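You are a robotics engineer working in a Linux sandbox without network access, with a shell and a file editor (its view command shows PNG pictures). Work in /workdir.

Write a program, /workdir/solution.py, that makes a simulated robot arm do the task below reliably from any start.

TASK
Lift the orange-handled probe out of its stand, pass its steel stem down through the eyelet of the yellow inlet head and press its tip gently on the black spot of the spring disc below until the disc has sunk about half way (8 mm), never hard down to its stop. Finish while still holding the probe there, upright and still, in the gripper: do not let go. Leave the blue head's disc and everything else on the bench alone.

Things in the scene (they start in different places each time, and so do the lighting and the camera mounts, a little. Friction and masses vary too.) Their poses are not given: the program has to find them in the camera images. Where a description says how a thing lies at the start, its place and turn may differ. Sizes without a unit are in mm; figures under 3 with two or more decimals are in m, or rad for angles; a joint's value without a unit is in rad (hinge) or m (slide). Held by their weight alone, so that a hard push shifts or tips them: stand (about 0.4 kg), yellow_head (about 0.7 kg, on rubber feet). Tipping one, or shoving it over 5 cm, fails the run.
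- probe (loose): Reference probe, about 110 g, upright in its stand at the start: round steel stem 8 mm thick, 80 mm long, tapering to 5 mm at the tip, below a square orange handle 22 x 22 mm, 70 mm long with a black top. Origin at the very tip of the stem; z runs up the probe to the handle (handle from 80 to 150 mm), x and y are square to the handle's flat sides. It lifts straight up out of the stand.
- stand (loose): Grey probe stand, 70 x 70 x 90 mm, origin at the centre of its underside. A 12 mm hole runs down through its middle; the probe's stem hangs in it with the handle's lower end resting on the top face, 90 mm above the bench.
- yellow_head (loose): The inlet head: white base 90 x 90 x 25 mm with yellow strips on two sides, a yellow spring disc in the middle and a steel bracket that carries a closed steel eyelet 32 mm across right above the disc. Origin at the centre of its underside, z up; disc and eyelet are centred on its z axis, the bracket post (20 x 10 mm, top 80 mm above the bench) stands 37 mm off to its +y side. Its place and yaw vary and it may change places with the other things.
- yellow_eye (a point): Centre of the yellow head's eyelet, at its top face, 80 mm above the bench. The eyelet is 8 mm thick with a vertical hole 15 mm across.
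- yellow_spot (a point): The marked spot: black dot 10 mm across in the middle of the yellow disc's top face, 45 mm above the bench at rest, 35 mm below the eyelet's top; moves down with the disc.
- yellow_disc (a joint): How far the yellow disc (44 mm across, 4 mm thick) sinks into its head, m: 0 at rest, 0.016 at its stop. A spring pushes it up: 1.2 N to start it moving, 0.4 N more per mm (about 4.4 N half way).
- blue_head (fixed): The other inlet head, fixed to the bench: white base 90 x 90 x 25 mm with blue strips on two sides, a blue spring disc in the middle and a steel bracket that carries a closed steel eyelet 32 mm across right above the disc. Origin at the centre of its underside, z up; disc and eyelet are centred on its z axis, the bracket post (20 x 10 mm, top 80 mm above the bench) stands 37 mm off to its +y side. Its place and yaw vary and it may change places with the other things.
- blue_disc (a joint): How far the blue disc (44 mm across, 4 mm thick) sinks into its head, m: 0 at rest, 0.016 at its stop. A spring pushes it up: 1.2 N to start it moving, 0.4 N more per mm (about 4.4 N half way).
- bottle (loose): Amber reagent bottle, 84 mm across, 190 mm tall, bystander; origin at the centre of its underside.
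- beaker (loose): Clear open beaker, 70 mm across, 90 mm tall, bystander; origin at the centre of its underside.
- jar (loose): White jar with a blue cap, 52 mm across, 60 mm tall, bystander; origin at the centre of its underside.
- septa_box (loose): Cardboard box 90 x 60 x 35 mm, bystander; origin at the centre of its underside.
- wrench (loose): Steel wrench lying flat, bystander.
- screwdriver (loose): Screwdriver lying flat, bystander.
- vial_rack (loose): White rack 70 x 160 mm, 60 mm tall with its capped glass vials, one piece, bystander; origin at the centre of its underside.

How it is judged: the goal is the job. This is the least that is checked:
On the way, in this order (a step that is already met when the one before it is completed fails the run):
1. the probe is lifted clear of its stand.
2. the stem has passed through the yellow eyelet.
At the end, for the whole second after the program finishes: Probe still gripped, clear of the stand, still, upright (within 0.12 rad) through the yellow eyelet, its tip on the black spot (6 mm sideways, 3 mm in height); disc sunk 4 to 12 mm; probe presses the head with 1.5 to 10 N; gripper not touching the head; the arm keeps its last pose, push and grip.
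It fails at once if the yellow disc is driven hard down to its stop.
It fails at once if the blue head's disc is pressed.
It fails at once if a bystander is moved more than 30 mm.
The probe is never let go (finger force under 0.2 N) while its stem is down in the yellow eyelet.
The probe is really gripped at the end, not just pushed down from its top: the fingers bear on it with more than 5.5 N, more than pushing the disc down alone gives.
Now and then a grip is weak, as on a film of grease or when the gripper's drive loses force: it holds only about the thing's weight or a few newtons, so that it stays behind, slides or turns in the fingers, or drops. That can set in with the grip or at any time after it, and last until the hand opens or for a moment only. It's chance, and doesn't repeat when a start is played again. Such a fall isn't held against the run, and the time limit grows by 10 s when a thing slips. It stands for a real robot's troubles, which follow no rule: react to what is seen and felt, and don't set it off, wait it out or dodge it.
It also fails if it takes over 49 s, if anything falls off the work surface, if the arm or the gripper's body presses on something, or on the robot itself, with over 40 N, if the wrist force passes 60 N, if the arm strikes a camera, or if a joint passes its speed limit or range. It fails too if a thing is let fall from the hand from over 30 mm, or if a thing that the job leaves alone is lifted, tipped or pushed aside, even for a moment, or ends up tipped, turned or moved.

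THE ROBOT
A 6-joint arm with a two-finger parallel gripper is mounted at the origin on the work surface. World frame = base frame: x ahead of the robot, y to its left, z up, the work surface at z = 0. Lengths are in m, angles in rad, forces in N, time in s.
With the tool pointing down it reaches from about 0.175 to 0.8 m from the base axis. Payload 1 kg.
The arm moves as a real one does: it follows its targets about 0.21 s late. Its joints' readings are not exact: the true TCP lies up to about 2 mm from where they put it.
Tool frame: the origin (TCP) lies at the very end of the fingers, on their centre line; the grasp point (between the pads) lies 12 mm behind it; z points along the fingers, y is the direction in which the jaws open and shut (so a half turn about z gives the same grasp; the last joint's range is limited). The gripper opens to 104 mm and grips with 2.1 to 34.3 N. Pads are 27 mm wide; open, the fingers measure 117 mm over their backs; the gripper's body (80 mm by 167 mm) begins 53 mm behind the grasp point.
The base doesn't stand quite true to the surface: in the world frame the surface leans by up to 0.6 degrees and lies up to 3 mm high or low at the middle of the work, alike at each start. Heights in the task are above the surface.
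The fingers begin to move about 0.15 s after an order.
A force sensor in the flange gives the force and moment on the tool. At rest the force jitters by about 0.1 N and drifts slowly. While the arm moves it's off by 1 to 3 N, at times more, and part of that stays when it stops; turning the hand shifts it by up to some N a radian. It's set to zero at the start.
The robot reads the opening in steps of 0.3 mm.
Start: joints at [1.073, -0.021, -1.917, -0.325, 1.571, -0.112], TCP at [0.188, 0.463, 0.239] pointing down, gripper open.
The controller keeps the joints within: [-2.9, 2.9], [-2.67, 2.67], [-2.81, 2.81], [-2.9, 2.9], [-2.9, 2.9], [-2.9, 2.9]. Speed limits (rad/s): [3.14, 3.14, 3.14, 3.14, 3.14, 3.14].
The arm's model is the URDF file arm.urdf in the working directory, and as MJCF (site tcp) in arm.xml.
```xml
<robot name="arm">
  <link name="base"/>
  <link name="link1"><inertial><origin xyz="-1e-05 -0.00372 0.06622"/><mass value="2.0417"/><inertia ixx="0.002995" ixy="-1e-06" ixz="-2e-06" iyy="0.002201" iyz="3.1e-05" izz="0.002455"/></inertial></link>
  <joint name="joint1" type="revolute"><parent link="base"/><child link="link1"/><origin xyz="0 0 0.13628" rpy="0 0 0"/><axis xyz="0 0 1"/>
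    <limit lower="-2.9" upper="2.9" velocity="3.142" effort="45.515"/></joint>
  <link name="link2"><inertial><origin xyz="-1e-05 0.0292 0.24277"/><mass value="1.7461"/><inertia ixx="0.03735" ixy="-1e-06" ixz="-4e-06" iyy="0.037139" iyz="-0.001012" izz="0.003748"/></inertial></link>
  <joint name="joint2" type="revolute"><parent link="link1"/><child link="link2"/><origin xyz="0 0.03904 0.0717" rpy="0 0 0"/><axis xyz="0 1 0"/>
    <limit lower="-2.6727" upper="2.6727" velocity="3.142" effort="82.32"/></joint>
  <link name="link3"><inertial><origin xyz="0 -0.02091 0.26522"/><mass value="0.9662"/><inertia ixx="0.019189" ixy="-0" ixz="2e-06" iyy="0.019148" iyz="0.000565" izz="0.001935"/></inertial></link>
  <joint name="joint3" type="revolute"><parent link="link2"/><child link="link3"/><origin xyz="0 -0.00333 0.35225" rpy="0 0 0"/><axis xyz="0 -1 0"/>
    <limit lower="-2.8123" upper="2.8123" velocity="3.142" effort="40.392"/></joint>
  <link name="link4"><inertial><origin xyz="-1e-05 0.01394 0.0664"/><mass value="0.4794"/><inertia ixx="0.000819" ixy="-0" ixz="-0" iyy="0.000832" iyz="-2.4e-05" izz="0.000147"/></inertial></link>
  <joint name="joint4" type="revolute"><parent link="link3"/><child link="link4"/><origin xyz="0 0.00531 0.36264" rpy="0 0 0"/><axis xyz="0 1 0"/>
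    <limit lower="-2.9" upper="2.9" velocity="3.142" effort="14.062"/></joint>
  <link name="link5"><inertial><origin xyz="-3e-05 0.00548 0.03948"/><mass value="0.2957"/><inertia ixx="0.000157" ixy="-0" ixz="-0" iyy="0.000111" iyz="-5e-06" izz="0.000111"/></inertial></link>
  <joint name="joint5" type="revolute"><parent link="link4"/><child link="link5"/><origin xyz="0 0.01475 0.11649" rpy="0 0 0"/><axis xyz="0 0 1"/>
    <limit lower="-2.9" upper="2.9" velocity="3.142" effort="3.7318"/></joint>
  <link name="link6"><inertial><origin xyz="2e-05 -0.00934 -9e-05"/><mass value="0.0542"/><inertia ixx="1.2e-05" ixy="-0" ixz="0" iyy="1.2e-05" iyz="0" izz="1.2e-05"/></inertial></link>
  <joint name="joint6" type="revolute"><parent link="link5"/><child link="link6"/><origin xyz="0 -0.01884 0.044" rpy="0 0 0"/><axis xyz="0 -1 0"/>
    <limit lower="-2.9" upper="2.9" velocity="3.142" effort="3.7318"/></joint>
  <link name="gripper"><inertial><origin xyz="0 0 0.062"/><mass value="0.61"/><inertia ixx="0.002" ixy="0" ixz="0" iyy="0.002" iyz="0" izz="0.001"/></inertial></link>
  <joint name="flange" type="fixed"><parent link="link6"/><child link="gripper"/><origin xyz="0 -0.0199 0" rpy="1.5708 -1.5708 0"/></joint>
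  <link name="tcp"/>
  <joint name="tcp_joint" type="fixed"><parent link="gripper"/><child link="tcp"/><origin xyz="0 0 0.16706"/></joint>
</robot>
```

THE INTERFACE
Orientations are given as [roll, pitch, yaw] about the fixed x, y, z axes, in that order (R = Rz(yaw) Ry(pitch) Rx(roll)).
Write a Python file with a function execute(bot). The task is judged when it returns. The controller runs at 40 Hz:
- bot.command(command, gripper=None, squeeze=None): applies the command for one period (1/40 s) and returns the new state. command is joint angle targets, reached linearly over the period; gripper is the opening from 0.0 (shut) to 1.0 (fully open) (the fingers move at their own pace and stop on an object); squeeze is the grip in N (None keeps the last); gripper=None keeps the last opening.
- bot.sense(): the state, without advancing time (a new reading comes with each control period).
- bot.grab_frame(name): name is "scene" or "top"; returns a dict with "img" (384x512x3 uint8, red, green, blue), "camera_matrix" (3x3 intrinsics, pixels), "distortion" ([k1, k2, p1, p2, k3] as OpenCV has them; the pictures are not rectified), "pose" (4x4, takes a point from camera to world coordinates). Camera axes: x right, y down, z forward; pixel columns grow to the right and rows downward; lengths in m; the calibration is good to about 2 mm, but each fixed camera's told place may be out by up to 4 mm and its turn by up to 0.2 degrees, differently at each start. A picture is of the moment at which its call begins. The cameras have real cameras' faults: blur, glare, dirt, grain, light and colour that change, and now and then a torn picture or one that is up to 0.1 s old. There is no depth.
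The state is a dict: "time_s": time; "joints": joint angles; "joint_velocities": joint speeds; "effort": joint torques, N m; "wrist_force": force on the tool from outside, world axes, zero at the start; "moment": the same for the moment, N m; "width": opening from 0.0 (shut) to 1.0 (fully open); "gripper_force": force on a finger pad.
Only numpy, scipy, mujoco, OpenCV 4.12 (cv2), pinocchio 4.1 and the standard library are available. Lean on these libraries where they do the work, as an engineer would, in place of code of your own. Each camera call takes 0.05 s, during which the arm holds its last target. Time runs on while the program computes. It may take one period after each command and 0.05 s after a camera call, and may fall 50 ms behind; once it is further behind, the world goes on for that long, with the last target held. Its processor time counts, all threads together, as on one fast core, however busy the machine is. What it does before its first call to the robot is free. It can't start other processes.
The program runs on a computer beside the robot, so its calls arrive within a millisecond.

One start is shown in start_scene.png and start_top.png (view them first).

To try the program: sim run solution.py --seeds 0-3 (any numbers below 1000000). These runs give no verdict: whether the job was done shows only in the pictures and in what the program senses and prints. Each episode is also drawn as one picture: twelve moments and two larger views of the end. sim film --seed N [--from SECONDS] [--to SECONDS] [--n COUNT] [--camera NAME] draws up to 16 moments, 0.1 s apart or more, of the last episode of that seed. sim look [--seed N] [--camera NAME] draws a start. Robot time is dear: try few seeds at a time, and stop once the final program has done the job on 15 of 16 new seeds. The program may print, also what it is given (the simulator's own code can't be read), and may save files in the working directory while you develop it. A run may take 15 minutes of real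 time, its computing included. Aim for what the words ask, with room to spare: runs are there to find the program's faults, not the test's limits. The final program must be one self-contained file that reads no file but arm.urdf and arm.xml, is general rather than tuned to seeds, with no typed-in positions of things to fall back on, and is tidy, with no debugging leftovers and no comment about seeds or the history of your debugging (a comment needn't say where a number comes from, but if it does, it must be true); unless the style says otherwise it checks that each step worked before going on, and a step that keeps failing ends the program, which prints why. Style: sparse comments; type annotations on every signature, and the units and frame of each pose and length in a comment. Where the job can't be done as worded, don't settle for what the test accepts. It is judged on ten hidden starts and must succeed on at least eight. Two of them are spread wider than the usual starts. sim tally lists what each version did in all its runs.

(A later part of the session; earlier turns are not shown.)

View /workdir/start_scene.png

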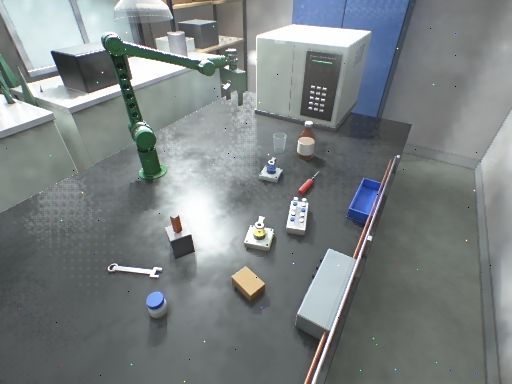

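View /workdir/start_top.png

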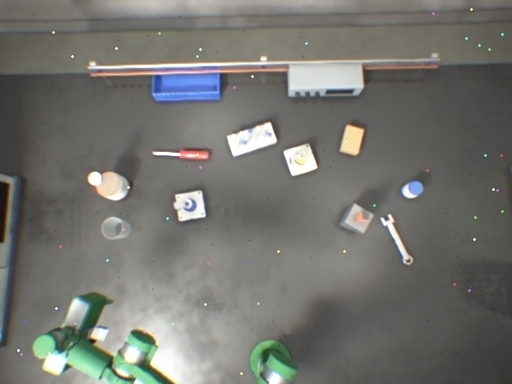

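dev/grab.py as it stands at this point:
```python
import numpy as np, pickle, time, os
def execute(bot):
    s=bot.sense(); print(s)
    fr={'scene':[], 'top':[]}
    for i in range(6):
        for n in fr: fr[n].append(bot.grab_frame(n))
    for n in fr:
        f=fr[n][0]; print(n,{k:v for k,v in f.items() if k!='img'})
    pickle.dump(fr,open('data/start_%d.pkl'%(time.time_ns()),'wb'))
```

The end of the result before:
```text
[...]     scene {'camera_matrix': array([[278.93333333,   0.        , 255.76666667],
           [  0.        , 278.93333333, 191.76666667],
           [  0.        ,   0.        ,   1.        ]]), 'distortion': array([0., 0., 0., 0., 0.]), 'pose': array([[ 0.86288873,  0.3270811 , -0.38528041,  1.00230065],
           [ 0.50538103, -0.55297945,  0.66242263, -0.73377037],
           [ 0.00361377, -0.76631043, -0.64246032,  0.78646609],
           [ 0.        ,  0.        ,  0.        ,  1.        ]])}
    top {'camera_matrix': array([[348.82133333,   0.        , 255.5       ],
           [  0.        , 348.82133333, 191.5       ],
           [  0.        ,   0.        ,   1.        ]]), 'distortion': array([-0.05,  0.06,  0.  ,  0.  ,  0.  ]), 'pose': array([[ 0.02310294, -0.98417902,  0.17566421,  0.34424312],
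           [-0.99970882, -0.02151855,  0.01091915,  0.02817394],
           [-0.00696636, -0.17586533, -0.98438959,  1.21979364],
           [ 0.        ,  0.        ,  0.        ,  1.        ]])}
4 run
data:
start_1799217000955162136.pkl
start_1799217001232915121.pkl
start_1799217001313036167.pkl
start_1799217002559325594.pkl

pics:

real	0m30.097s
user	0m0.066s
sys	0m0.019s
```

```bash
cd /workdir; sim look --seed 5; sim look --seed 6 --camera top; ls -R pics . | head -40; cat > dev/v.py <<'E'
import pickle,glob,cv2,numpy as np
fs=sorted(glob.glob('data/start*.pkl'))
rows=[]
for f in fs:
    fr=pickle.load(open(f,'rb'))
    rows.append(np.hstack([np.median([x['img'] for x in fr[n]],0).astype(np.uint8) for n in ('scene','top')]))
cv2.imwrite('pics/a.png',np.vstack(rows)[...,::-1])
E
python3 dev/v.py
```

View /workdir/pics/a.png

```text
picture: /workdir/pics/look_1.png
picture: /workdir/pics/look_2.png
.:
arm.urdf
arm.xml
data
dev
pics
start_scene.png
start_top.png

./data:
start_1799217000955162136.pkl
start_1799217001232915121.pkl
start_1799217001313036167.pkl
start_1799217002559325594.pkl

./dev:
grab.py

./pics:
look_1.png
look_2.png

pics:
look_1.png
look_2.png
```

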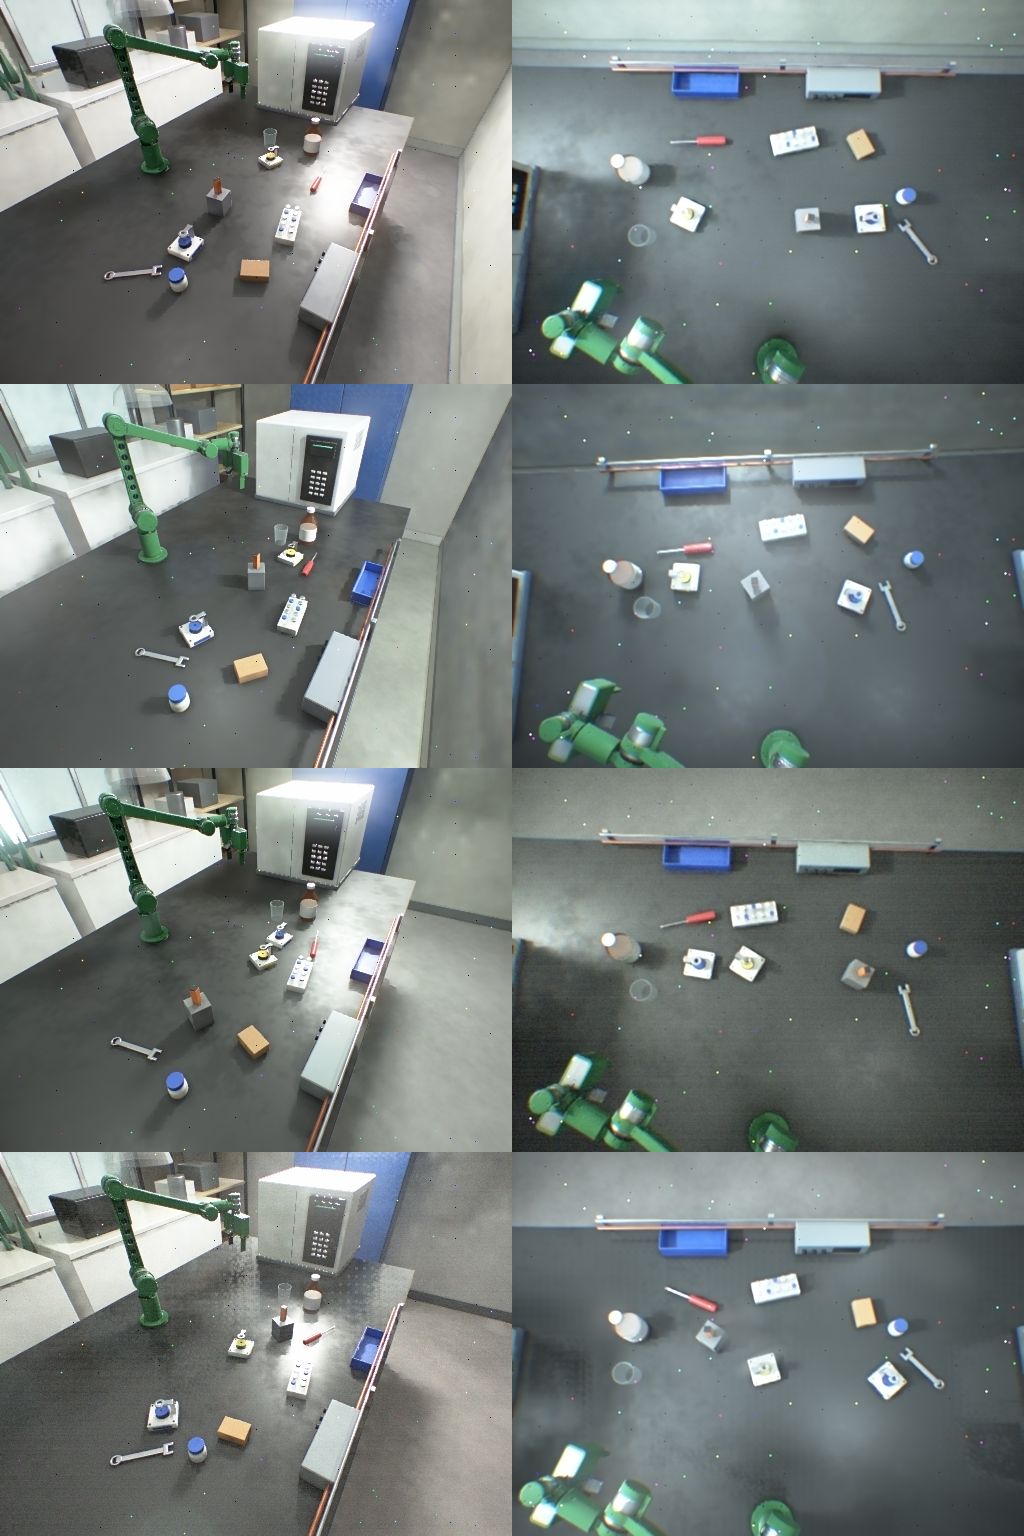

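```bash
cd /workdir; cat > dev/v2.py <<'E'
import pickle,glob,cv2,numpy as np
fs=sorted(glob.glob('data/start*.pkl'))
P=[[(270,157),(218,198),(185,241),(176,214),(296,218),(358,218)],
[(290,170),(256,188),(196,246),(172,192),(243,200),(342,213)],
[(263,190),(198,238),(280,167),(234,195),(346,206),(187,196)],
[(240,194),(282,172),(163,264),(252,217),(199,183),(375,228)]]
rows=[]
for f,p in zip(fs,P):
    fr=pickle.load(open(f,'rb'))
    im=[np.median([x['img'] for x in fr[n]],0).astype(np.uint8) for n in ('scene','top')]
    rows.append(np.hstack([cv2.resize(im[i//3][v-26:v+26,u-26:u+26],None,fx=6,fy=6,interpolation=cv2.INTER_CUBIC) for i,(u,v) in enumerate(p)]))
cv2.imwrite('pics/a.png',np.vstack(rows)[...,::-1])
E
python3 dev/v2.py
```

View /workdir/pics/a.png

View /workdir/pics/look_1.png

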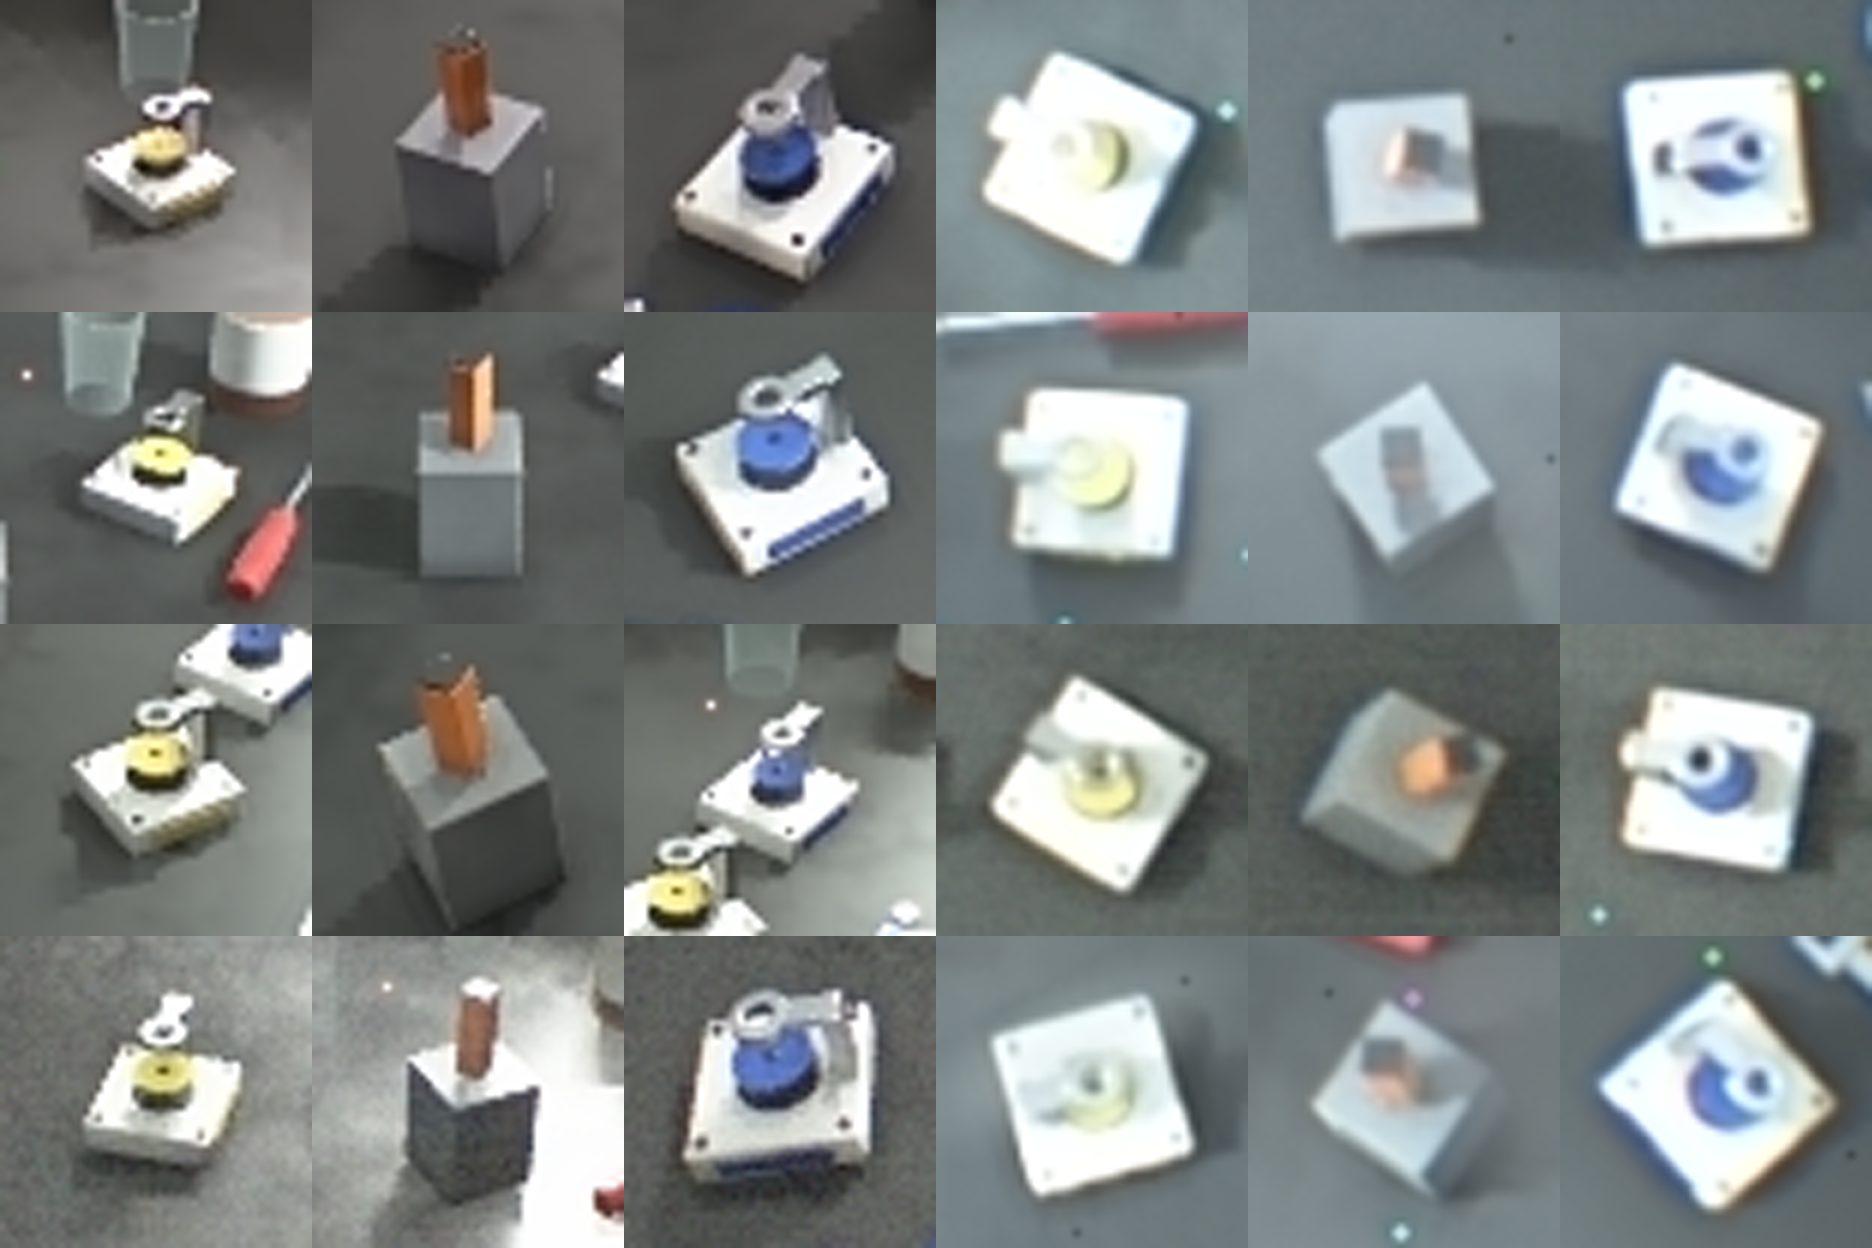

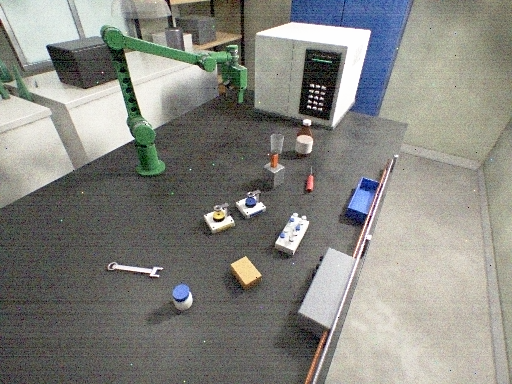

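```bash
cd /workdir; cat > dev/grab.py <<'E'
import numpy as np, pickle, time, os
def execute(bot):
    fr={'scene':[], 'top':[]}
    for i in range(5):
        for n in fr: fr[n].append(bot.grab_frame(n))
    f='data/start_%d.pkl'%(time.time_ns()); print(f)
    pickle.dump(fr,open(f,'wb'))
E
sim run dev/grab.py --seeds 4-23 > dev/grab.log; python3 - <<'E'
import re,os,glob
old=sorted(glob.glob('data/start_*'))[:4]
t=open('dev/grab.log').read()
for s,f in re.findall(r'seed (\d+):.*?(data/start_\d+.pkl)',t,re.S): os.rename(f,'data/s%02d.pkl'%int(s))
import pickle
for f in old:
    x=pickle.load(open(f,'rb'))['scene'][0]['pose'][0,3]
    s=min(range(4),key=lambda i:abs([0.98367704,0.98594,1.0037379,1.0023006][i]-x)); os.rename(f,'data/s%02d.pkl'%s)
E
ls data; cat > dev/v.py <<'E'
import pickle,glob,cv2,numpy as np
fs=sorted(glob.glob('data/s??.pkl'))[4:]
for n,sl in (('scene',np.s_[100:320,90:370]),('top',np.s_[90:290,70:450])):
    ims=[np.median([x['img'] for x in pickle.load(open(f,'rb'))[n]],0).astype(np.uint8)[sl] for f in fs]
    k=5 if n=='scene' else 4
    cv2.imwrite('pics/%s.png'%n,np.vstack([np.hstack(ims[i:i+k]) for i in range(0,20,k)])[...,::-1])
E
python3 dev/v.py
```

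View /workdir/pics/scene.png

View /workdir/pics/top.png

```text
s00.pkl
s01.pkl
s02.pkl
s03.pkl
s04.pkl
s05.pkl
s06.pkl
s07.pkl
s08.pkl
s09.pkl
s10.pkl
s11.pkl
s12.pkl
s13.pkl
s14.pkl
s15.pkl
s16.pkl
s17.pkl
s18.pkl
s19.pkl
s20.pkl
s21.pkl
s22.pkl
s23.pkl
```

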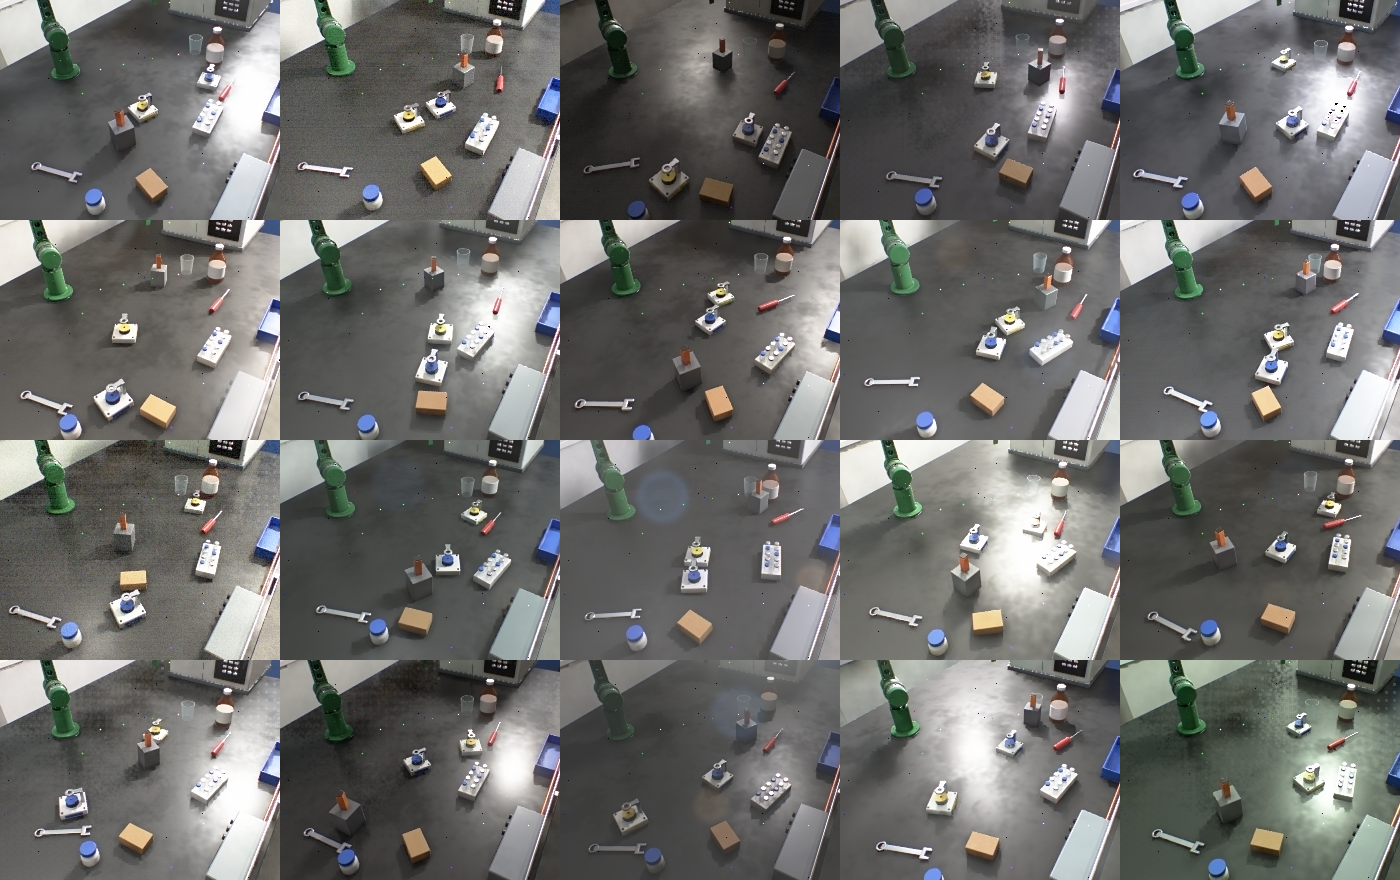

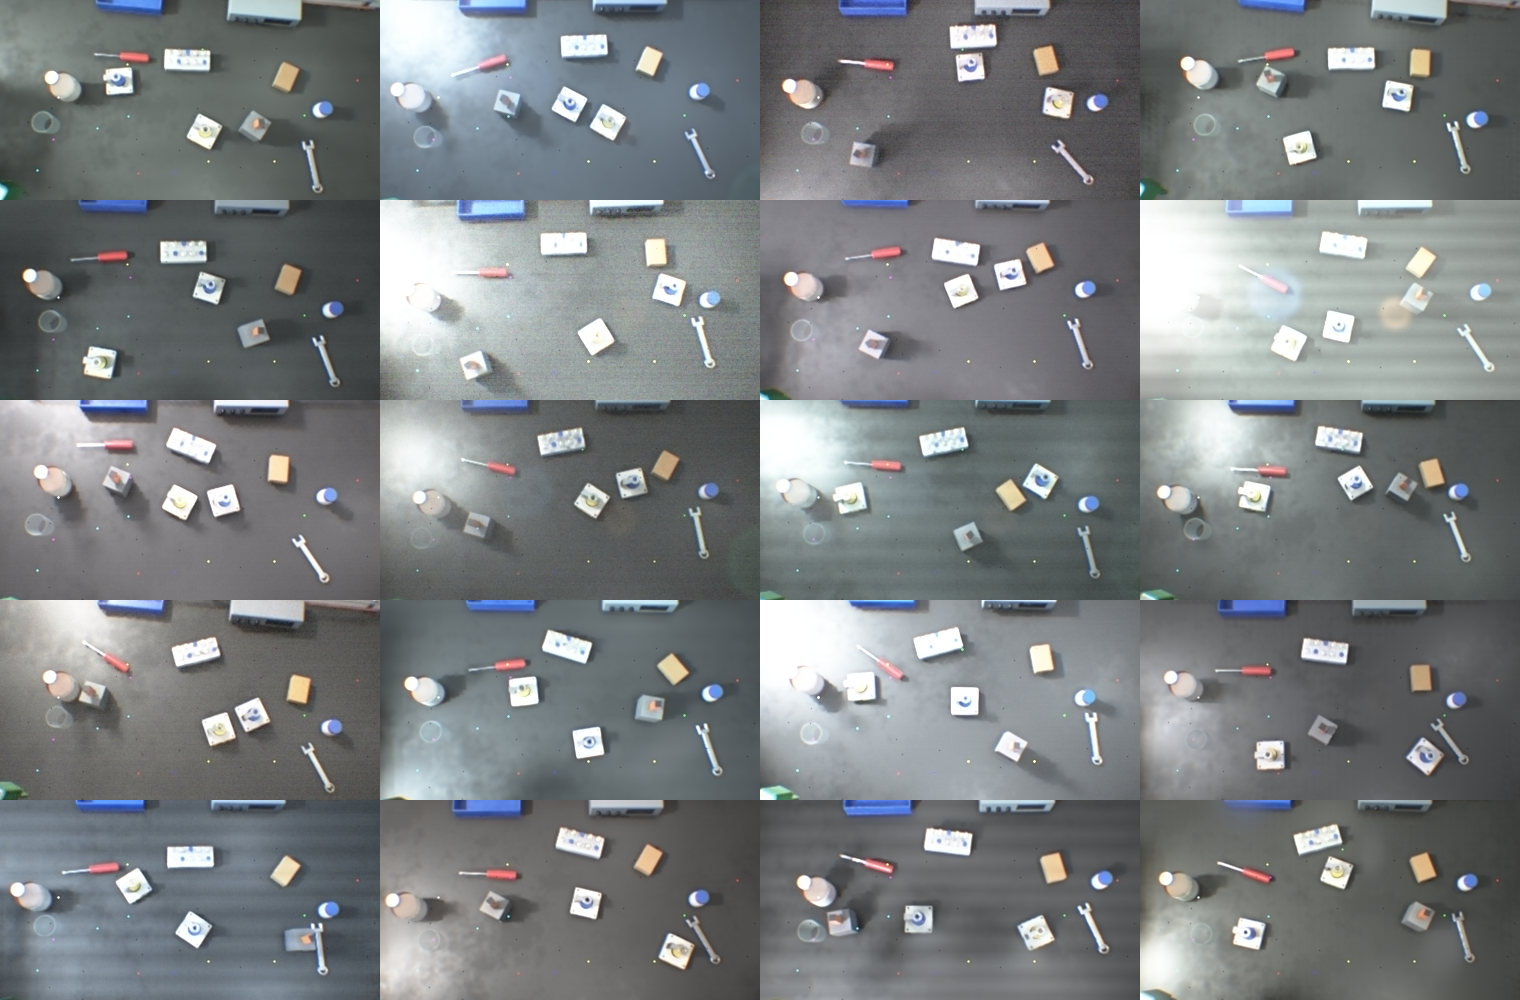

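```bash
cd /workdir; cat > dev/per.py <<'E'
from __future__ import annotations
from dataclasses import dataclass
from typing import Callable
import cv2, numpy as np
from scipy import ndimage
from scipy.spatial.transform import Rotation
cv2.setNumThreads(1)
Array=np.ndarray
Face=tuple[str,Array,Array]

@dataclass
class View:
    img: Array
    matrix: Array
    distortion: Array
    pose: Array
    def project(self, points):
        c=(points-self.pose[:3,3])@self.pose[:3,:3]
        n=c[...,:2]/c[...,2:]
        r2=(n*n).sum(-1,keepdims=True)
        k1,k2,_,_,k3=self.distortion
        return n*(1+r2*(k1+r2*(k2+r2*k3)))*self.matrix[[0,1],[0,1]]+self.matrix[:2,2]
    def on_plane(self, img, z):
        uv=self.project(np.dstack([GRID,np.full(GRID.shape[:2],z)])).astype(np.float32)
        return cv2.remap(img,uv,None,cv2.INTER_LINEAR,borderMode=cv2.BORDER_REPLICATE)

CELL=0.004
GRID=np.dstack(np.meshgrid(np.arange(0.1,0.82,CELL),np.arange(-0.66,0.66,CELL),indexing='ij'))

def mkview(frames):
    f=frames[0]
    st=np.sort(np.array([x['img'] for x in frames],np.float32),0)
    img=st[1:-1].mean(0) if len(frames)>2 else st.mean(0)
    return View(img,f['camera_matrix'],f['distortion'],f['pose'])

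def ring(img,r0,r1):
    n=int(r1/CELL)+1
    r=np.hypot(*np.mgrid[-n:n+1,-n:n+1])*CELL
    k=((r>=r0)&(r<=r1)).astype(np.float32)
    return cv2.filter2D(img,-1,k/k.sum())
def peaks(score,count,gap=0.05):
    score=np.where((np.linalg.norm(GRID,axis=2)>0.2)&(np.linalg.norm(GRID,axis=2)<0.8),score,-1e9)
    out=[]
    for _ in range(count):
        i=np.unravel_index(score.argmax(),score.shape)
        out.append((GRID[i],score[i]))
        score[np.linalg.norm(GRID-GRID[i],axis=2)<gap]=-1e9
    return out

def head_candidates(views):
    white=0;yellow=0
    for v in views:
        img=cv2.medianBlur(v.img,3)
        r,g,b=cv2.split(img)
        lum=v.on_plane(np.log(img.min(2)+20),0.025)
        white=white+np.clip(ring(lum,0.03,0.042)-ring(lum,0.064,0.076),0,0.6)
        y=(np.minimum(r,g)-b)/(img.max(2)+30)
        yellow=yellow+ring(v.on_plane(y,0.045),0,0.02)-np.abs(ring(v.on_plane(y-np.median(y),0.025),0.032,0.042))-np.median(y)
    return peaks(white*np.clip(yellow+0.03,0,None),3)

def probe_candidates(scene,top):
    def orange(v):
        img=cv2.medianBlur(v.img,3)
        r,g,b=cv2.split(img)
        return np.minimum(r-g,0.6*(r-b))/(r+40)
    o=orange(scene)
    thin=o-cv2.morphologyEx(o,cv2.MORPH_OPEN,np.ones((1,13),np.uint8))
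    maps=[scene.on_plane(thin,z) for z in (0.1,0.112,0.124,0.136,0.148)]
    below=np.mean([scene.on_plane(np.abs(o),z) for z in (0.03,0.045,0.06)],0)
    s=0.5*(np.mean(maps,0)+np.min(maps,0))-below
    return peaks(cv2.GaussianBlur(s,(0,0),1),4)

def prism(name,outline,z0,z1,sides=None,top=None):
    faces=[]
    n=len(outline)
    for i in range(n):
        a,b=outline[i],outline[(i+1)%n]
        lab=f'{name}{i*(sides or n)//n}'
        faces.append((lab,np.array([[*a,z0],[*b,z0],[*b,z1],[*a,z1]]),np.array([b[1]-a[1],a[0]-b[0],0])))
    return faces+[flat(top or name,outline,z1)]
def flat(name,outline,z):
    return (name,np.column_stack([outline,np.full(len(outline),z)]),np.array([0,0,1.]))
def rect(w,d,y=0):
    return np.array([[-w,-d],[w,-d],[w,d],[-w,d]])/2+[0,y]
def circle(r,n=12):
    a=np.arange(n)*2*np.pi/n
    return r*1.02*np.column_stack([np.cos(a),np.sin(a)])

class Solid:
    def __init__(self,faces):
        self.names=sorted({f[0] for f in faces})
        self.labels=[self.names.index(f[0]) for f in faces]
        self.points=np.vstack([f[1] for f in faces])
        e=np.cumsum([0]+[len(f[1]) for f in faces])
        self.starts=e[:-1];self.ends=e[1:]
        self.normals=np.array([f[2] for f in faces])
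def strip(s):
    return (f'strip{s}',np.array([[s*.045,y,z] for y,z in ((-.03,.007),(.03,.007),(.03,.018),(-.03,.018))]),np.array([s,0,0.]))
BASE=prism('base',rect(.09,.09),0.001,.025)+[strip(1),strip(-1)]+[flat('screw',circle(.0035,6)+[a,b],.026) for a in(-.036,.036) for b in (-.036,.036)]
DISC=prism('collar',circle(.021),.025,.041,1)+prism('rim',circle(.022),.041,.045,1,'disc')+[flat('spot',circle(.005,8),.045)]
POST=prism('post',rect(.02,.01,.037),.025,.08,top='arm')
EYE=prism('arm',rect(.014,.02,.022),.072,.08,1)+prism('eye',circle(.016),.072,.08,1)+[flat('hole',circle(.0075,8),.08)]
HEAD=[Solid(f) for f in (BASE,DISC,POST,EYE)]
STAND=Solid(prism('stand',rect(.07,.07),0,.09))
HANDLE=Solid(prism('handle',rect(.022,.022),.08,.15,top='cap'))

def pose(x,y,z,yaw):
    c,s=np.cos(yaw),np.sin(yaw)
    return np.array([[c,-s,0,x],[s,c,0,y],[0,0,1,z],[0,0,0,1.]])
def head_model(p,view):
    T=pose(p[0],p[1],0,p[2])
    behind=(view.pose[:3,3]-T[:3,3])@T[:3,1]<0.037
    return [(HEAD[i],T) for i in ((0,2,1,3) if behind else (0,1,2,3))]
def stand_model(p,view):
    return [(STAND,pose(p[0],p[1],0,p[2])),(HANDLE,pose(p[0],p[1],.01,p[3]))]

SS=4
class Matcher:
    def __init__(self,view,model,p,blur,margin=4):
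        self.view,self.model,self.blur=view,model,blur
        parts=model(p,view)
        self.names=sorted({n for s,_ in parts for n in s.names})
        self.ids={s:[self.names.index(s.names[l])+1 for l in s.labels] for s,_ in parts}
        uv=np.vstack([view.project(s.points@T[:3,:3].T+T[:3,3]) for s,T in parts])
        self.lo=np.floor(uv.min(0)).astype(int)-margin-1
        self.w,self.h=np.ceil(uv.max(0)).astype(int)+margin+2-self.lo
        self.patch=cv2.getRectSubPix(view.img,(int(self.w),int(self.h)),tuple(self.lo+(np.array([self.w,self.h])-1)/2))
        yy,xx=np.mgrid[:self.h*SS,:self.w*SS]//SS
        self.bins=((yy*self.w+xx)*(len(self.names)+1)).ravel()
        inside=self.coverage(p)[...,0]<0.5
        self.mask=ndimage.distance_transform_edt(~inside)<=margin
        v,u=np.nonzero(self.mask)
        ang=np.arctan2(v-v.mean(),u-u.mean())
        self.sectors=np.clip(1-np.abs((ang[:,None]/(2*np.pi)*10-np.arange(10)+5)%10-5),0,1)
        self.target=self.patch[self.mask].astype(float)
        self.weight=np.ones((len(u),1))
    def coverage(self,p):
        lab=np.zeros((self.h*SS,self.w*SS),np.uint8)
        for s,T in self.model(p,self.view):
            pts=s.points@T[:3,:3].T+T[:3,3]
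            uv=np.round(((self.view.project(pts)-self.lo+.5)*SS-.5)*16).astype(np.int32)
            facing=((self.view.pose[:3,3]-pts[s.starts])*(s.normals@T[:3,:3].T)).sum(1)>0
            ids=self.ids[s]
            for i in np.flatnonzero(facing):
                cv2.fillConvexPoly(lab,uv[s.starts[i]:s.ends[i]],ids[i],cv2.LINE_8,4)
        n=len(self.names)+1
        cov=np.bincount(self.bins+lab.ravel(),minlength=self.w*self.h*n).astype(np.float32).reshape(self.h,self.w,n)/SS**2
        return cv2.GaussianBlur(cov,(0,0),self.blur)
    def residual(self,p):
        cov=self.coverage(p)[self.mask]
        A=np.hstack([cov[:,1:],cov[:,:1]*self.sectors])
        Aw=A*self.weight
        mean=self.target.mean(0)
        col=np.linalg.solve(Aw.T@Aw+0.01*np.eye(A.shape[1]),Aw.T@((self.target-mean)*self.weight))+mean
        self.colours=dict(zip(self.names,col))
        self.error=self.target-A@col
        return (self.error*self.weight).ravel()
    def cost(self,p):
        r=self.residual(p);return r@r
    def reweight(self):
        e=np.linalg.norm(self.error,axis=1,keepdims=True)
        self.weight=1/np.sqrt(1+(e/(2.5*np.median(e)))**2)
    def quality(self,p):
        self.residual(p)
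        plain=self.target-self.sectors@np.linalg.lstsq(self.sectors,self.target,rcond=None)[0]
        return 1-np.abs(self.error).sum()/np.abs(plain).sum()
    def refine(self,p,steps,iters=6):
        p=np.array(p,float);D=np.diag(steps)[np.array(steps)>0]
        for _ in range(iters):
            self.residual(p);self.reweight()
            r=self.residual(p)
            J=np.array([self.residual(p+d)-self.residual(p-d) for d in D]).T/2
            H=J.T@J
            dp=np.clip(-np.linalg.solve(H+1e-3*np.trace(H)*np.eye(len(D)),J.T@r),-3,3)
            k=min((0,0.5,1,2),key=lambda k:self.cost(p+k*dp@D) if k else r@r)
            p+=k*dp@D
            if k*np.abs(dp).max()<0.1:break
        return p
    def scan(self,p,index,offsets):
        trials=np.tile(p,(len(offsets),1));trials[:,index]+=offsets
        return min(trials,key=self.cost)

def fit_head(view,xy,blur):
    p=np.array([*xy,0.])
    m=Matcher(view,head_model,p,1.5,7)
    p=m.scan(p,2,np.arange(-3,3)*np.pi/12)
    p=m.refine(p,[.002,.002,.06],4)
    m=Matcher(view,head_model,p,blur)
    p=m.scan(p,2,np.arange(4)*np.pi/2)
    m=Matcher(view,head_model,p,blur)
    p=m.refine(p,[.001,.001,.03])
    return p,m
def fit_stand(view,xy,blur):
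    p=np.array([*xy,0.,0.])
    m=Matcher(view,stand_model,p,1.5,7)
    p=m.scan(p,2,np.arange(-3,3)*np.pi/12)
    p=m.refine(p,[.002,.002,.06,0],5)
    m=Matcher(view,stand_model,p,blur)
    p=m.scan(p,2,np.arange(-3,3)*np.pi/12)
    p=m.scan(p,3,np.arange(-3,3)*np.pi/12)
    p=m.refine(p,[.001,.001,.03,.1])
    return p,m
def show(m,p,k=5,size=64):
    m.residual(p)
    syn=m.patch.copy();syn[m.mask]=m.target-m.error
    out=[]
    for im in (m.patch,syn):
        c=np.zeros((size,size,3),np.float32);h,w=min(size,m.h),min(size,m.w);c[:h,:w]=im[:h,:w]
        out.append(cv2.resize(np.clip(c,0,255).astype(np.uint8),None,fx=k,fy=k,interpolation=cv2.INTER_CUBIC))
    return np.hstack(out)
E
cat > dev/t1.py <<'E'
import os;os.environ['OPENBLAS_NUM_THREADS']='1'
import pickle,glob,time
from per import *
np.set_printoptions(precision=3,suppress=True,linewidth=200)
rows=[]
for f in sorted(glob.glob('data/s??.pkl')):
    fr=pickle.load(open(f,'rb'));t=time.process_time()
    sc,tp=mkview(fr['scene']),mkview(fr['top'])
    hc=head_candidates([sc,tp]);pc=probe_candidates(sc,tp);t1=time.process_time()
    a,ma=fit_head(sc,hc[0][0],.6);b,mb=fit_head(tp,hc[0][0],1.0)
    c,mc=fit_stand(sc,pc[0][0],.6);d,md=fit_stand(tp,c[:2],1.0)
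    w=lambda x:np.degrees((x+np.pi/4)%(np.pi/2)-np.pi/4)
    print(f[6:8],'%.2f %.2f'%(t1-t,time.process_time()-t1),np.array([x[1] for x in hc]),np.array([x[1] for x in pc]),'H',b,np.round((a-b)[:2]*1e3,1),'%.1f'%np.degrees(a[2]-b[2]),'S',d[:2],np.round((c-d)[:2]*1e3,1),np.round(w(c-d)[2:]),np.round([m.quality(p) for m,p in((ma,a),(mb,b),(mc,c),(md,d))],2))
    rows.append(np.hstack([show(m,p,4,52) for m,p in((ma,a),(mb,b),(mc,c),(md,d))]))
for i in range(3):cv2.imwrite(f'pics/fit{i}.png',np.vstack(rows[8*i:8*i+8])[...,::-1])
E
python3 dev/t1.py
```

View /workdir/pics/fit0.png

```text
00 1.06 0.68 [0.336 0.075 0.074] [0.117 0.052 0.032 0.029] H [0.487 0.026 0.274] [-3.   2.6] 0.5 S [0.596 0.201] [-6.2  3.2] [-5. 19.] [0.73 0.76 0.71 0.61]
01 0.75 0.71 [0.425 0.084 0.068] [0.176 0.152 0.032 0.031] H [ 0.587  0.313 -0.11 ] [ 4.3 -9.7] 0.8 S [0.537 0.07 ] [  4.7 -11.2] [ 1. -8.] [0.77 0.81 0.72 0.7 ]
02 0.77 0.60 [0.461 0.086 0.083] [0.218 0.155 0.036 0.026] H [ 0.568  0.086 -0.53 ] [-4.9  0.2] 0.6 S [ 0.528 -0.294] [-3.8  1.7] [-1.  4.] [0.66 0.77 0.62 0.77]
03 0.42 0.52 [0.351 0.107 0.071] [0.217 0.097 0.032 0.028] H [ 0.473  0.316 -0.399] [ 3.3 -4.9] 3.9 S [ 0.458 -0.094] [2.5 0.8] [ 0. 36.] [0.66 0.74 0.61 0.82]
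04 0.50 0.56 [0.388 0.06  0.04 ] [0.226 0.09  0.037 0.03 ] H [ 0.484 -0.041  2.745] [0.1 0.4] -179.0 S [ 0.51  -0.207] [1.7 2.2] [-0. -1.] [0.67 0.82 0.65 0.77]
05 0.51 0.53 [0.35  0.119 0.049] [0.219 0.167 0.057 0.031] H [ 0.493 -0.126 -0.533] [ 5.8 -6.9] 0.7 S [0.557 0.21 ] [ 1.8 -2.1] [ 2. 15.] [0.76 0.77 0.47 0.65]
06 0.37 0.53 [0.365 0.059 0.044] [0.154 0.109 0.045 0.033] H [ 0.585 -0.379 -0.204] [1.6 2.1] 0.7 S [0.396 0.277] [ 3.7 -1. ] [-1. 24.] [0.68 0.85 0.77 0.51]
07 0.54 0.49 [0.361 0.064 0.045] [0.174 0.081 0.041 0.033] H [0.412 0.111 3.523] [-0.1 -1.8] -179.9 S [0.739 0.087] [26.2  0.1] [-10.   1.] [0.66 0.78 0.37 0.58]
08 0.57 0.83 [0.303 0.105 0.09 ] [0.192 0.118 0.055 0.039] H [0.363 0.288 2.999] [ 12.6 -11.8] -178.6 S [ 0.469 -0.221] [ 9.2 -1.6] [ 1. 11.] [0.68 0.76 0.58 0.84]
09 0.43 0.35 [0.315 0.046 0.04 ] [0.197 0.055 0.045 0.043] H [ 0.461 -0.08   5.206] [-7.4  0.9] -269.4 S [0.378 0.324] [-8.4  4. ] [ 3. 30.] [0.77 0.81 0.6  0.65]
10 0.38 0.52 [0.316 0.066 0.038] [0.146 0.136 0.057 0.036] H [ 0.599 -0.044  0.41 ] [0.6 2.6] -1.1 S [0.4   0.241] [4.3 0.7] [-5. 31.] [0.69 0.83 0.59 0.65]
11 0.47 0.53 [0.258 0.057 0.054] [0.169 0.012 0.009 0.004] H [ 0.432  0.16  -0.46 ] [ 4.5 -3.3] 0.5 S [ 0.577 -0.276] [ 1.6 -2. ] [ -1. -44.] [0.68 0.73 0.58 0.72]
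12 0.40 0.51 [0.384 0.07  0.054] [0.162 0.04  0.028 0.012] H [ 0.577  0.037 -0.476] [ 1.3 -7.6] 0.4 S [0.649 0.241] [-7.9 -1.8] [ 24. -13.] [0.73 0.83 0.55 0.36]
13 0.55 0.79 [0.453 0.086 0.057] [0.222 0.075 0.055 0.043] H [ 0.575 -0.065  2.544] [-2.6 -3.9] -178.9 S [0.487 0.318] [-0.2 -5.4] [1. 7.] [0.69 0.79 0.55 0.63]
14 0.51 0.47 [0.327 0.06  0.044] [0.221 0.073 0.062 0.052] H [0.56  0.341 0.26 ] [2.4 4.1] 0.1 S [ 0.435 -0.057] [ 0.8 -1.3] [-0.  4.] [0.7  0.67 0.57 0.74]
15 0.38 0.46 [0.389 0.07  0.054] [0.198 0.123 0.039 0.03 ] H [ 0.579  0.288 -0.188] [ 3.1 -1.6] -0.6 S [ 0.605 -0.218] [ 3.2 -3.3] [ -1. -28.] [0.73 0.73 0.62 0.76]
16 0.38 0.49 [0.377 0.067 0.029] [0.11  0.037 0.034 0.031] H [ 0.507 -0.09   0.423] [6.  1.9] 269.8 S [0.569 0.345] [7.2 4.4] [ 2. 19.] [0.55 0.8  0.4  0.58]
17 0.59 0.51 [0.088 0.086 0.083] [0.22  0.146 0.052 0.044] H [0.602 0.186 0.133] [ 9.5 -5.9] 1.7 S [ 0.541 -0.239] [ 7.8 -6.4] [-1. 27.] [0.58 0.78 0.57 0.83]
18 0.46 0.70 [0.231 0.049 0.048] [0.189 0.026 0.015 0.013] H [0.604 0.34  1.68 ] [ 4.3 -4.7] -92.2 S [ 0.401 -0.182] [ 8.4 -4.4] [-0. -7.] [0.67 0.79 0.65 0.81]
19 0.41 0.48 [0.283 0.05  0.031] [0.218 0.086 0.037 0.037] H [0.403 0.2   0.047] [ 1.9 -8.4] 132.0 S [0.482 0.024] [-2.2 -2.2] [ -2. -22.] [0.3  0.8  0.43 0.74]
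20 0.50 0.49 [0.291 0.149 0.118] [0.193 0.112 0.022 0.021] H [0.623 0.187 0.59 ] [ 2.3 -3.3] -1.4 S [ 0.43  -0.385] [4.4 2.6] [-1.  2.] [0.62 0.75 0.62 0.67]
21 0.43 0.63 [0.296 0.047 0.015] [0.091 0.035 0.02  0.013] H [ 0.415 -0.368 -0.461] [-3.  -4.4] 0.0 S [0.732 0.115] [-2.6 -1.7] [-15. -25.] [0.7  0.83 0.05 0.23]
22 0.69 0.54 [0.297 0.061 0.042] [0.205 0.079 0.074 0.049] H [ 0.464 -0.267  0.395] [1.7 1.6] 1.0 S [0.501 0.378] [-0.2  1.8] [ 3. 28.] [0.71 0.83 0.55 0.63]
23 0.38 0.54 [0.292 0.061 0.056] [0.219 0.032 0.032 0.018] H [ 0.661 -0.016 -0.337] [4.3 1.9] 0.1 S [ 0.506 -0.296] [1.7 3.9] [  0. -21.] [0.55 0.75 0.56 0.8 ]
```

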